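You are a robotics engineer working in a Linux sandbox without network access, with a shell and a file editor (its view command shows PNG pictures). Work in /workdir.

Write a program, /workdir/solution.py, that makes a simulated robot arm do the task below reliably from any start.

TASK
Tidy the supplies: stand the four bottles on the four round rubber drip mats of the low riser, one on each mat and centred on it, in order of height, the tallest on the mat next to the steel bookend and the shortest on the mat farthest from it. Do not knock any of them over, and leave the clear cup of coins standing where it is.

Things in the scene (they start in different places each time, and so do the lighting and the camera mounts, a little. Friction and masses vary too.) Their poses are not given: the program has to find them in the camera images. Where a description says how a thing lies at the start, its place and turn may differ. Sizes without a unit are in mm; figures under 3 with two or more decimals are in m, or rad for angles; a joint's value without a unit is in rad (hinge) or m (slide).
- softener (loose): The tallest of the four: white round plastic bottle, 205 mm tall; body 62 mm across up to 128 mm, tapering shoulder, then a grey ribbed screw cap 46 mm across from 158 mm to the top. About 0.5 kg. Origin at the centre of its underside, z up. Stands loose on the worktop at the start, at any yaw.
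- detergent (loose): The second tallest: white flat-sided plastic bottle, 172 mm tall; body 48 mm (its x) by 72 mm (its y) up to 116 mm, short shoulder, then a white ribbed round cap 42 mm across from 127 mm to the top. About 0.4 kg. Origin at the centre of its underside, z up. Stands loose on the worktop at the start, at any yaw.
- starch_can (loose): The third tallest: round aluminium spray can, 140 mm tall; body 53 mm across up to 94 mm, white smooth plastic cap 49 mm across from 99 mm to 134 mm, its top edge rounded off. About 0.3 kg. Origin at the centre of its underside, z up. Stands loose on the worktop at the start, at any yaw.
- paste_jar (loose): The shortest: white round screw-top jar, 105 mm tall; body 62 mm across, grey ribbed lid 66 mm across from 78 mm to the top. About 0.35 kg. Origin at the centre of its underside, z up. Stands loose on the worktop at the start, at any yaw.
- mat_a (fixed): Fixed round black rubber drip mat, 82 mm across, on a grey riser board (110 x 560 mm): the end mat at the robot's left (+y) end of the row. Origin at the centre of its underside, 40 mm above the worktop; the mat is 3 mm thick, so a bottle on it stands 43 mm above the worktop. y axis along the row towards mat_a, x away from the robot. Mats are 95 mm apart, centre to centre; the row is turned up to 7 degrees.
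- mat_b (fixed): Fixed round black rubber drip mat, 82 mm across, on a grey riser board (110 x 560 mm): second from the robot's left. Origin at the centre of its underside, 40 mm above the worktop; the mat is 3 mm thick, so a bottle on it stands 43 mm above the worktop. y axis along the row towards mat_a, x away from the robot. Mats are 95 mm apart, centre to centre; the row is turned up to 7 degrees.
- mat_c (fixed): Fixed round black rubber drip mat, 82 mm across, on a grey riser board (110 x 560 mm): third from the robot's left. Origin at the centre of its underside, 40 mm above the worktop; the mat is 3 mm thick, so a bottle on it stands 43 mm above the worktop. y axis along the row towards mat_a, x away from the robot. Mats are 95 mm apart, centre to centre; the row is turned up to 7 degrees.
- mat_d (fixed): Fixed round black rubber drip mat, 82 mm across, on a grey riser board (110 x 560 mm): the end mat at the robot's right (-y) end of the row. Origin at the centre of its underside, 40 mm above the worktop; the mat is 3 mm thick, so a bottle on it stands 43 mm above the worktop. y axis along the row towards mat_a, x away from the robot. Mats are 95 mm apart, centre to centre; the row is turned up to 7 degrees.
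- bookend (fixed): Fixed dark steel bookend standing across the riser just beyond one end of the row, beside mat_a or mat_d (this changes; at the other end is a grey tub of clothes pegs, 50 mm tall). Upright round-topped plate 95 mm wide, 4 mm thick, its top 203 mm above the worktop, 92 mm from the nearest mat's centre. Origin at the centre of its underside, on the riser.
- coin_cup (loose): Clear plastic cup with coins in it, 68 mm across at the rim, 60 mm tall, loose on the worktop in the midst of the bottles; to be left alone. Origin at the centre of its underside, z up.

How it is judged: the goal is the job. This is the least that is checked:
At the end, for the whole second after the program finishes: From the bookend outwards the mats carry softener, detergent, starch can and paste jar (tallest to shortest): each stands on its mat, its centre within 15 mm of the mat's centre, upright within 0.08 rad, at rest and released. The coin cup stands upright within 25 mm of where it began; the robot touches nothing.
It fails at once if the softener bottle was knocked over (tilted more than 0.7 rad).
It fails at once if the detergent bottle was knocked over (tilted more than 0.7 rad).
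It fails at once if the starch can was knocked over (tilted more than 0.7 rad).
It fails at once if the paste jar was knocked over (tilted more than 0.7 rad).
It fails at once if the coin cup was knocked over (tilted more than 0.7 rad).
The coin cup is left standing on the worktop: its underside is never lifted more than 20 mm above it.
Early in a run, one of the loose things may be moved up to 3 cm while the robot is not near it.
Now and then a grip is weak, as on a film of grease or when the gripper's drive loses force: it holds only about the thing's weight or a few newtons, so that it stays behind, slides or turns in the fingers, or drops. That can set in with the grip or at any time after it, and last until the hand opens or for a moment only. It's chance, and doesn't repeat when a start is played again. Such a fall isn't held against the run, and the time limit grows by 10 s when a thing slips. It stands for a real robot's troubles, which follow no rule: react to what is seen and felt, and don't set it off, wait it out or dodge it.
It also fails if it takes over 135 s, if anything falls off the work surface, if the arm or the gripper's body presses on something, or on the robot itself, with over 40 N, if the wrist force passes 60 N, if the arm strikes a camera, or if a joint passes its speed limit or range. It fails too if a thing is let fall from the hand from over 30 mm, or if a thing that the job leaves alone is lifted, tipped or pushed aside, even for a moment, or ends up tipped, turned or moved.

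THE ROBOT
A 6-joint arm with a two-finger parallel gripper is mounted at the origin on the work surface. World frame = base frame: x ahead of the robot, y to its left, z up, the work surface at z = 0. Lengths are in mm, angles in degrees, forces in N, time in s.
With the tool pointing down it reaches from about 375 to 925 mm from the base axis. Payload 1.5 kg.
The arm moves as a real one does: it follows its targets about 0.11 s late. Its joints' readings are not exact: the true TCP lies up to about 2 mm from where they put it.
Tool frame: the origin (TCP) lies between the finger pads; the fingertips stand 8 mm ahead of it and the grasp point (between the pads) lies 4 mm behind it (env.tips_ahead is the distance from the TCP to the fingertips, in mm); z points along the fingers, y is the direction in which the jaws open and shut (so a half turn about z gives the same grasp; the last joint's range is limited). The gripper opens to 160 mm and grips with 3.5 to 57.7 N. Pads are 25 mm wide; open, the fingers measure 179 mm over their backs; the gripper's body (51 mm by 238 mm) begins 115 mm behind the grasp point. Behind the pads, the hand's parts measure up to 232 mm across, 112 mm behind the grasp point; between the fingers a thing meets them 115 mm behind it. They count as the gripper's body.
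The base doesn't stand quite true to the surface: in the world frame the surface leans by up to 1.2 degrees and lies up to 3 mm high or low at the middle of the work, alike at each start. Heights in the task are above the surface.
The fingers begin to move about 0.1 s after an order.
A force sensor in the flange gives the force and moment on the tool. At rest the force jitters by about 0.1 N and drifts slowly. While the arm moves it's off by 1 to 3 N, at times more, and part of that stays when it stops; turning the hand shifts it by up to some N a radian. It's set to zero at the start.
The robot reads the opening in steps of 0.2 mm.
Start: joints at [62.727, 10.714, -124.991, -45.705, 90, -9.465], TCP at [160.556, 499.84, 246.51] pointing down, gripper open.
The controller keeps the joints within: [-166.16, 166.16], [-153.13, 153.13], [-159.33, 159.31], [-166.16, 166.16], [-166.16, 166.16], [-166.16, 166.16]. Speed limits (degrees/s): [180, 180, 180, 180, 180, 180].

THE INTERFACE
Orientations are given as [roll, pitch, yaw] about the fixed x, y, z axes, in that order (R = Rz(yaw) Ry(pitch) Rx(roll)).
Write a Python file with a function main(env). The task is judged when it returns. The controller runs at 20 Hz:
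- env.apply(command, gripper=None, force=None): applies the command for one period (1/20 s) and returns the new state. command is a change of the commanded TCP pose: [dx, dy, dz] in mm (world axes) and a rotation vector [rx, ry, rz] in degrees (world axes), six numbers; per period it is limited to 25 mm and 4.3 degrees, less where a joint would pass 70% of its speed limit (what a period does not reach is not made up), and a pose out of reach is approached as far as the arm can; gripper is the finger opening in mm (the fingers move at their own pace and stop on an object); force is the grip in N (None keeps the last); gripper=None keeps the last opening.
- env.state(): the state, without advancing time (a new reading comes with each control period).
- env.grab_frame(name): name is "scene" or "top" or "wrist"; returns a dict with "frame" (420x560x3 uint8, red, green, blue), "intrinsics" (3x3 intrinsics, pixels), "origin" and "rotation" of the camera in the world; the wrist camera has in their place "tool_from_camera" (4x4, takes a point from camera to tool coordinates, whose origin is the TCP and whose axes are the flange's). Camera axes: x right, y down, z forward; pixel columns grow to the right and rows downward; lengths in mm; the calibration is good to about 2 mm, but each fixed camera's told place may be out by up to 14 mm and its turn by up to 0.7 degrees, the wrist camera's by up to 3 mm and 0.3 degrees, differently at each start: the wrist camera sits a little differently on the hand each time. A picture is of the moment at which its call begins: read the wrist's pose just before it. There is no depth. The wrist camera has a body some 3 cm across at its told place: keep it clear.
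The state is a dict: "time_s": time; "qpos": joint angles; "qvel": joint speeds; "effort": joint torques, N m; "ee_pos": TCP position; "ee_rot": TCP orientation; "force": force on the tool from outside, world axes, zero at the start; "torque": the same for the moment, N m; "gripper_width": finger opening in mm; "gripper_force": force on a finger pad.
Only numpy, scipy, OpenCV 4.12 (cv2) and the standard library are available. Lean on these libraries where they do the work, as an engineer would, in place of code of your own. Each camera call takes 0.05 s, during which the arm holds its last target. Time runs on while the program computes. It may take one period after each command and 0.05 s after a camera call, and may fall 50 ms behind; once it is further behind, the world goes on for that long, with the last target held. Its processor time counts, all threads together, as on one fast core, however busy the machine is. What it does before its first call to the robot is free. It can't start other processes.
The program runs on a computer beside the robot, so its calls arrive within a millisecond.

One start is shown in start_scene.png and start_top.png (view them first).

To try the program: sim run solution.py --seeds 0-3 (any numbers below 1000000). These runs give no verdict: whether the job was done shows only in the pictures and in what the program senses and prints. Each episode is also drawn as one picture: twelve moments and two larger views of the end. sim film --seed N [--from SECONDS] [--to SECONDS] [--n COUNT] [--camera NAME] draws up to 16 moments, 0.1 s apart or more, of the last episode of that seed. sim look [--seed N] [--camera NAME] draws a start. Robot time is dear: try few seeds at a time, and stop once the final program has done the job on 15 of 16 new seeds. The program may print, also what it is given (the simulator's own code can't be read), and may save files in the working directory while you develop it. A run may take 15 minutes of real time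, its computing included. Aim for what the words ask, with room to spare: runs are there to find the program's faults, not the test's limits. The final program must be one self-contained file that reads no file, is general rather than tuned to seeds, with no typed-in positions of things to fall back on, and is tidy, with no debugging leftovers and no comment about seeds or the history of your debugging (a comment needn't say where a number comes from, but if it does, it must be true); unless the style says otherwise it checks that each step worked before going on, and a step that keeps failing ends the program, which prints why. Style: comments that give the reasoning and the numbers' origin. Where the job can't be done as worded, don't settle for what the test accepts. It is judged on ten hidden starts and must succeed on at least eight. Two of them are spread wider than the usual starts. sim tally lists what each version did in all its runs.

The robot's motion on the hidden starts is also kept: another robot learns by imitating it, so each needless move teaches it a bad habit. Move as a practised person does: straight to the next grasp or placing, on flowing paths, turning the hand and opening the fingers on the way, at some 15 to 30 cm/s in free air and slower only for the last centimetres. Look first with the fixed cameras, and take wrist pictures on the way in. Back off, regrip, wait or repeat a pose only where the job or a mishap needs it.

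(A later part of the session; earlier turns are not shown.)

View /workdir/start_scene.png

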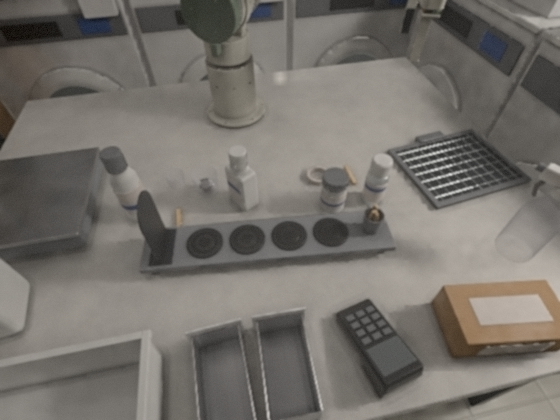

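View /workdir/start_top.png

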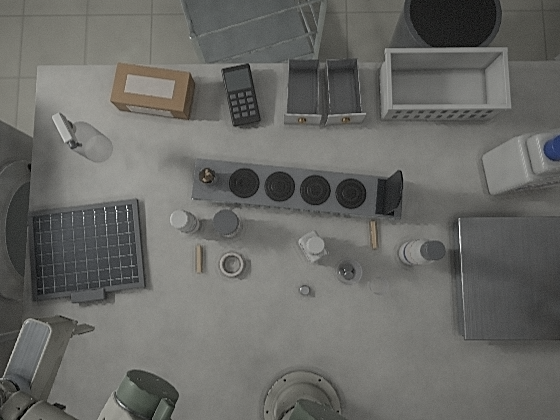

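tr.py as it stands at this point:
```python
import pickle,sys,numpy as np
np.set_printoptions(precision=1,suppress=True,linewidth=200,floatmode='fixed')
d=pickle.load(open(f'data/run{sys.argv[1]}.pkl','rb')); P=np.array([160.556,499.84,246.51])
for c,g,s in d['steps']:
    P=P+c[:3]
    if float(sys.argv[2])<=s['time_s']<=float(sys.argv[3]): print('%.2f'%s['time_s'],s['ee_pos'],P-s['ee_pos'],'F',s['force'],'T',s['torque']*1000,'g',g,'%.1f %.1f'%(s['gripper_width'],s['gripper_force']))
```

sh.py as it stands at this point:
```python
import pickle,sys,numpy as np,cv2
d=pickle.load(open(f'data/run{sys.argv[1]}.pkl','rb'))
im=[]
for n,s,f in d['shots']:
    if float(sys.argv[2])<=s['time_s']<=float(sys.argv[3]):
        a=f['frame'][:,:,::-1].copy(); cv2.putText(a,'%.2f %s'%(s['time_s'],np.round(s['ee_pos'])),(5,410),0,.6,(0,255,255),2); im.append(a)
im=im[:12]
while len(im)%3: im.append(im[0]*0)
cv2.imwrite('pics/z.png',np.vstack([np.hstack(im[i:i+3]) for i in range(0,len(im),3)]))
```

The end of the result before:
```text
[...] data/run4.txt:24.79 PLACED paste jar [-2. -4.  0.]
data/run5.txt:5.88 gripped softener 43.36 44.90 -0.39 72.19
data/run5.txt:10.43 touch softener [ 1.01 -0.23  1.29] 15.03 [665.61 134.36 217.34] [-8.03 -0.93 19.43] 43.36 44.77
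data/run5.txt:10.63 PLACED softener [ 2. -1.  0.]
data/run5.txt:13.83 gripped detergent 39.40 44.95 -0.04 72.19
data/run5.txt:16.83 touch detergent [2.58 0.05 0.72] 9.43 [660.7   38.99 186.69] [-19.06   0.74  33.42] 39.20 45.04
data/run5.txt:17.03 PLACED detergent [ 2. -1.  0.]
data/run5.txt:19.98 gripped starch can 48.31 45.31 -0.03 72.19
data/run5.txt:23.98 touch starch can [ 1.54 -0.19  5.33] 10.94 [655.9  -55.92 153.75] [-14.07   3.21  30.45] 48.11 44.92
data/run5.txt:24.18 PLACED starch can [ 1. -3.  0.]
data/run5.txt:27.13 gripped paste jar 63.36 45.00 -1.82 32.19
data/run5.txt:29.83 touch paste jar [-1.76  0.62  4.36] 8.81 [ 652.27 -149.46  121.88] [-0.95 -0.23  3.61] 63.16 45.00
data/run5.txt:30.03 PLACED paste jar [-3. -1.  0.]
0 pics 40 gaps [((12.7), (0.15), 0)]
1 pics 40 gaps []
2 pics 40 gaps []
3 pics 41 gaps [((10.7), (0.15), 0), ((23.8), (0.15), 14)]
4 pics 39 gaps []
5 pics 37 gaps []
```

```bash
cd /workdir; python3 tr.py 0 13.1 15.6; echo; python3 tr.py 2 16.6 17.6; grep -E "slide|detergent" data/run0.txt | sed -n '8,40p'; python3 sh.py 0 13 17; cp pics/z.png pics/z1.png; python3 sh.py 2 14.8 19.5
```

View /workdir/pics/z1.png

View /workdir/pics/z.png

```text
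13.10 [ 423.7 -107.3  143.7] [ 0.2 -0.1  0.1] F [-0.5  0.6  0.4] T [ 17.4 218.3 -27.6] g 0 39.4 45.2
13.20 [ 423.8 -107.3  143.7] [ 0.1 -0.1  0.2] F [-0.1  0.3 -0.3] T [-54.8 -42.0 -13.2] g 0 39.4 44.9
13.25 [ 423.8 -107.4  143.7] [ 0.1 -0.0  0.7] F [-0.2  0.1 -0.3] T [-34.8 -45.6  14.9] g 0 39.4 44.9
13.30 [ 423.8 -107.4  143.7] [ 0.1 -0.0  2.0] F [ 0.0 -0.1 -1.6] T [-75.7 -96.5  -4.6] g 0 39.4 44.9
13.35 [ 423.5 -107.3  143.8] [ 0.4 -0.2  4.5] F [ 0.8 -0.1 -2.9] T [ -68.5 -182.3   -6.5] g 0 39.4 44.9
13.40 [ 422.4 -106.9  144.2] [ 1.5 -0.6  8.2] F [-0.6  0.2 -4.7] T [-34.9  42.9   6.6] g 0 39.4 44.9
13.45 [ 421.6 -106.4  146.1] [ 2.3 -1.0 12.2] F [-1.0  1.2 -4.6] T [19.0 46.1  7.9] g 0 39.4 44.9
13.50 [ 421.4 -106.4  150.2] [ 2.5 -1.0 15.6] F [-0.5  0.6 -5.2] T [-22.1 -11.6   7.9] g 0 39.4 44.9
13.55 [ 421.5 -106.4  155.9] [ 2.5 -1.0 18.4] F [-0.3  0.6 -5.2] T [-55.9 -28.0   1.2] g 0 39.4 44.9
13.60 [ 421.5 -106.4  163.3] [ 3.2 -0.5 24.7] F [-0.2  0.2 -5.4] T [-70.8 -65.9  -4.9] g 0 39.4 44.9
13.70 [ 423.1 -106.9  183.3] [ 4.3  1.6 17.0] F [-2.2  0.2 -1.2] T [-66.7 226.8  15.3] g 0 39.4 44.9
13.75 [ 425.8 -107.4  191.5] [ 4.9  4.1 15.7] F [ 2.9 -0.8 -2.4] T [-118.9 -595.5   -7.2] g 0 39.4 44.9
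13.80 [ 425.0 -106.1  198.0] [10.3  5.7 14.9] F [-4.4 -2.6 -4.2] T [-314.4  607.1   -6.4] g 0 39.4 44.9
13.85 [ 428.8 -103.0  205.6] [12.5  6.3 11.8] F [-1.9  1.3 -2.7] T [218.9  81.6  12.5] g 0 39.4 44.9
13.90 [ 434.3 -101.2  212.8] [14.0  8.7  8.1] F [-2.4 -1.8 -2.1] T [-214.8  137.7    4.7] g 0 39.4 44.9
13.95 [440.5 -97.9 218.0] [15.4 10.1  5.2] F [-2.6 -0.9 -1.6] T [-147.0   92.5    3.5] g 0 39.4 44.9
14.00 [447.2 -93.5 221.4] [16.6 10.6  3.3] F [-0.5  0.7 -2.1] T [ 6.7  5.7 -9.6] g 0 39.4 44.9
14.05 [454.4 -89.0 223.8] [17.4 11.3  1.6] F [-1.7  0.2 -2.8] T [-121.1  114.8    9.5] g 0 39.4 44.9
14.10 [462.4 -84.0 225.2] [17.2 11.6  0.4] F [-0.7  0.5 -1.4] T [ -2.5 -38.7   8.1] g 0 39.4 44.9
14.15 [470.0 -78.9 225.7] [17.2 12.1 -0.0] F [-0.7  0.9 -3.2] T [-75.4   1.5  -5.8] g 0 39.4 44.9
14.20 [477.6 -73.4 225.6] [17.2 12.4  0.1] F [-0.6  0.1 -3.5] T [-53.6  -8.4   2.8] g 0 39.4 44.9
14.25 [485.0 -67.7 225.3] [17.5 12.4  0.5] F [ 0.1 -0.2 -3.8] T [-24.8  -7.9  -6.4] g 0 39.4 44.9
14.30 [492.3 -62.0 224.9] [17.8 12.2  0.8] F [-0.5  0.3 -3.3] T [-56.5  17.1  -0.5] g 0 39.4 44.9
14.35 [499.8 -56.3 224.6] [18.1 11.9  1.1] F [-0.1  0.3 -3.7] T [ 3.4  0.4 -2.3] g 0 39.4 44.9
14.40 [507.4 -50.7 224.5] [18.5 11.4  1.3] F [ 0.2 -1.4 -3.8] T [-33.1   7.5   3.1] g 0 39.4 44.9
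14.45 [515.2 -45.4 224.4] [23.1 13.1  1.4] F [-1.1  0.2 -3.9] T [-15.8  23.9   6.5] g 0 39.4 44.9
14.55 [533.1 -34.1 224.3] [18.1  7.9  1.4] F [ 3.9  2.8 -4.0] T [ 429.9 -593.9   18.2] g 0 39.4 44.9
14.60 [538.9 -31.8 224.4] [21.2  8.6  1.3] F [-3.7 -1.2 -2.6] T [-295.6  423.2   -5.7] g 0 39.4 44.9
14.65 [547.2 -27.9 223.7] [22.0  6.7  1.9] F [-0.9 -0.5 -4.0] T [-100.7   32.2   14.5] g 0 39.4 44.9
14.70 [556.5 -23.6 223.5] [22.0  3.3  1.8] F [-0.9  1.8 -4.4] T [278.6  59.2   9.2] g 0 39.4 44.9
14.75 [566.4 -21.8 223.8] [21.5  1.7  0.8] F [-0.6  0.1 -2.6] T [37.5 51.3  4.6] g 0 39.4 33.2
14.80 [575.9 -21.0 223.5] [21.3  0.5 -0.3] F [-0.9 -0.1 -1.9] T [-59.5 -41.6   7.7] g 0 39.6 25.7
14.85 [585.3 -20.5 222.6] [20.7 -0.4 -1.6] F [-1.0  1.0 -4.1] T [124.6 -17.1   3.4] g 0 39.4 45.0
14.90 [594.5 -20.9 221.1] [19.4 -0.3 -3.2] F [-1.4 -0.2 -3.8] T [-9.8  7.3 -2.4] g 0 39.4 45.0
14.95 [603.6 -21.6 219.2] [16.8  0.1 -5.3] F [-0.6 -0.4 -2.9] T [-55.9 -83.1   0.3] g 0 39.4 45.0
15.00 [611.8 -22.1 216.3] [13.3  0.4 -7.3] F [ 0.2 -0.4 -2.9] T [ -50.5 -210.8   11.5] g 0 39.4 45.0
15.05 [618.1 -22.4 212.1] [ 9.9  0.6 -8.2] F [ 0.4 -0.8 -1.4] T [ -36.0 -204.2    7.0] g 0 39.4 45.0
15.10 [622.5 -22.6 206.8] [ 6.9  0.8 -7.6] F [ 0.7  1.0 -2.3] T [ -35.3 -178.1  -14.3] g 0 39.4 45.0
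15.15 [625.0 -22.7 201.2] [ 4.9  0.9 -5.7] F [-0.3  0.4 -3.7] T [ -49.2 -152.4   -6.4] g 0 39.4 45.0
15.20 [626.2 -22.7 196.0] [ 3.8  0.9 -3.2] F [-23.9   5.0  39.6] T [ 765.4 5101.0  -31.5] g 0 39.2 45.0
15.25 [629.0 -22.9 196.3] [ 1.1  1.0 -1.3] F [-22.6   3.5  38.3] T [1366.5 7879.2  156.4] g 0 39.4 46.0
15.30 [630.2 -22.7 196.2] [-0.1  0.8 -1.2] F [-17.5   2.4  30.8] T [ 986.9 6210.3  101.1] g 70 39.4 45.9
15.35 [629.7 -22.8 196.2] [ 0.3  0.9 -1.1] F [-16.2   0.9  25.2] T [ 708.5 5133.6   73.7] g 70 39.4 45.6
15.40 [630.0 -22.6 195.2] [ 0.0  0.7 -0.2] F [0.3 0.2 1.6] T [ 35.2 207.0  26.2] g 70 43.8 0.7
15.45 [628.3 -22.6 193.6] [1.8 0.7 1.5] F [-2.0  0.5 -2.0] T [ 30.2 223.2   6.0] g 70 51.9 0.1
15.55 [629.8 -22.5 195.2] [ 0.2  0.6 -0.1] F [-0.6 -0.7  0.4] T [-42.1  42.8   5.5] g 70 66.9 0.0
15.60 [629.6 -22.4 194.6] [0.5 0.5 1.1] F [ 0.4 -0.6 -0.2] T [-23.7 -25.2  -7.7] g 70 68.9 0.0

16.62 [ 539.6 -110.1  191.7] [ 18.9 -10.7   0.9] F [-1.6 -0.7 -4.2] T [-113.1   65.1   -7.0] g 0 48.1 45.0
16.67 [ 547.4 -115.3  191.6] [20.0 -8.2  0.4] F [-1.1 -1.2 -4.9] T [-92.1   9.8 -11.5] g 0 48.1 45.0
16.72 [ 555.6 -119.3  191.3] [20.9 -6.1 -0.3] F [-1.8 -2.7 -3.5] T [-205.3   58.5   -8.3] g 0 48.1 45.0
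16.77 [ 564.5 -121.9  190.7] [20.9 -5.3 -1.5] F [-1.7 -1.1 -2.8] T [ 22.1 -31.3 -14.0] g 0 48.1 45.0
16.82 [ 573.6 -124.6  189.7] [20.0 -4.2 -3.1] F [-1.8 -1.7 -2.5] T [-94.2 -29.2  -8.9] g 0 48.1 45.0
16.87 [ 582.6 -126.8  188.1] [18.1 -3.4 -5.1] F [-0.7 -2.5 -2.7] T [-114.5  -84.7  -17.1] g 0 48.1 45.0
16.92 [ 591.1 -128.3  185.6] [15.0 -3.0 -7.3] F [ 0.8 -1.8 -0.9] T [ -17.0 -135.6  -25.6] g 0 48.1 45.0
16.97 [ 598.2 -129.8  182.1] [11.4 -2.3 -8.8] F [ 1.8 -1.3 -2.7] T [ -69.3 -242.1  -16.3] g 0 48.1 45.0
17.02 [ 603.4 -130.8  177.2] [ 8.2 -1.6 -8.9] F [ 1.9 -1.0 -2.7] T [ -80.5 -213.0    0.4] g 0 48.1 45.0
17.07 [ 606.6 -131.3  171.6] [ 5.9 -1.3 -7.5] F [ 1.4  0.2 -3.6] T [ -45.7 -195.4    3.8] g 0 48.1 45.0
17.12 [ 608.2 -131.5  166.1] [ 4.5 -1.1 -5.0] F [ 0.5  0.4 -4.1] T [ -63.4 -146.1   -5.8] g 0 48.1 45.0
17.17 [ 608.8 -131.6  161.4] [ 3.9 -1.1 -2.4] F [-1.4 -1.0 -4.3] T [-26.1 -64.7 -14.9] g 0 48.1 45.0
17.22 [ 610.0 -132.0  159.1] [ 2.7 -0.7 -1.8] F [-4.5  0.4  3.5] T [ 351.2 1087.3  -13.9] g 0 48.1 45.0
17.27 [ 611.8 -131.9  158.8] [ 0.9 -0.8 -0.7] F [-4.1  1.3  5.9] T [ 778.3 1349.4   21.2] g 0 48.1 45.0
17.32 [ 611.9 -131.7  157.8] [ 0.8 -1.0  0.3] F [-5.7  2.5  7.4] T [ 805.8 1494.2   11.4] g 77.0 48.1 45.0
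17.37 [ 612.0 -131.9  158.0] [ 0.7 -0.8  0.1] F [-1.0  0.8 -2.3] T [193.9  42.2  -7.1] g 77.0 48.1 44.9
17.42 [ 612.4 -132.6  158.2] [ 0.3 -0.1 -0.1] F [-0.3 -0.6 -0.7] T [-17.3  40.6  -0.3] g 77.0 52.5 0.1
17.47 [ 612.5 -132.7  158.5] [ 0.3  0.0 -0.4] F [-0.9 -0.8 -1.0] T [-3.6 31.7 -9.5] g 77.0 60.6 0.0
17.57 [ 612.6 -132.7  158.5] [ 0.1 -0.0 -0.3] F [-0.6 -0.6 -0.5] T [-11.2  50.1  -7.0] g 77.0 74.4 0.0
10.55 detergent [ 423.44 -106.86    0.  ] [1. 0. 0.] sc [ 0.84  0.06 -0.03] tone [0.09 0.03 0.05]
11.40 detergent [ 423.44 -107.86    0.  ] [ 0. -1.  0.] sc [ 0.81  0.16 -0.21] tone [ 0.07 -0.01 -0.07]
11.85 detergent [ 424.44 -108.86    0.  ] [ 1. -1.  0.] sc [ 0.63 -0.03 -0.21] tone [0.02 0.08 0.01]
11.85 gripped detergent 39.40 44.96 -1.20 72.19
12.70 detergent [ 423.44 -107.86    0.  ] [-1.  1.  0.] sc [ 0.77  0.01 -0.11] tone [0.06 0.07 0.07]
12.75 detergent [ 424.44 -106.86    0.  ] [1. 1. 0.] sc [ 0.72  0.19 -0.08] tone [ 0.07 -0.02 -0.05]
13.10 detergent [ 424.44 -108.86    0.  ] [ 0. -2.  0.] sc [ 0.61 -0.25 -0.38] tone [0.02 0.02 0.06]
13.10 gripped detergent 39.40 45.19 -1.28 72.19
13.60 slide 0.00 [ 0.34  0.32  0.19  0.12  0.06 -0.01 -0.09 -0.15 -0.22 -0.24]
14.45 slide 0.00 [ 0.35  0.32  0.17  0.15  0.1   0.03 -0.04 -0.13 -0.17 -0.21]
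15.25 touch detergent [-1.07 -0.98  9.57] 7.68 [630.05 -21.89 186.73] [-21.9    3.35  40.93] 39.40 45.97
15.45 detergent [622.66 -23.11  43.52] [-7. -0.  0.] sc [ 0.66  0.03 -0.09] tone [ 0.08 -0.46  0.09]
15.45 PLACED detergent [-7. -0.  0.]
18.65 slide 4.00 [ 0.45  0.48  0.27  0.2   0.2   0.18  0.15  0.12  0.06 -0.02]
19.45 slide 4.00 [ 0.41  0.42  0.2   0.23  0.25  0.23  0.2   0.16  0.04 -0.04]
23.95 slide 4.00 [0.41 0.46 0.41 0.23 0.15 0.18 0.16 0.13 0.12]
24.35 slide 4.00 [0.39 0.46 0.41 0.22 0.17 0.2  0.19 0.16 0.11]
```

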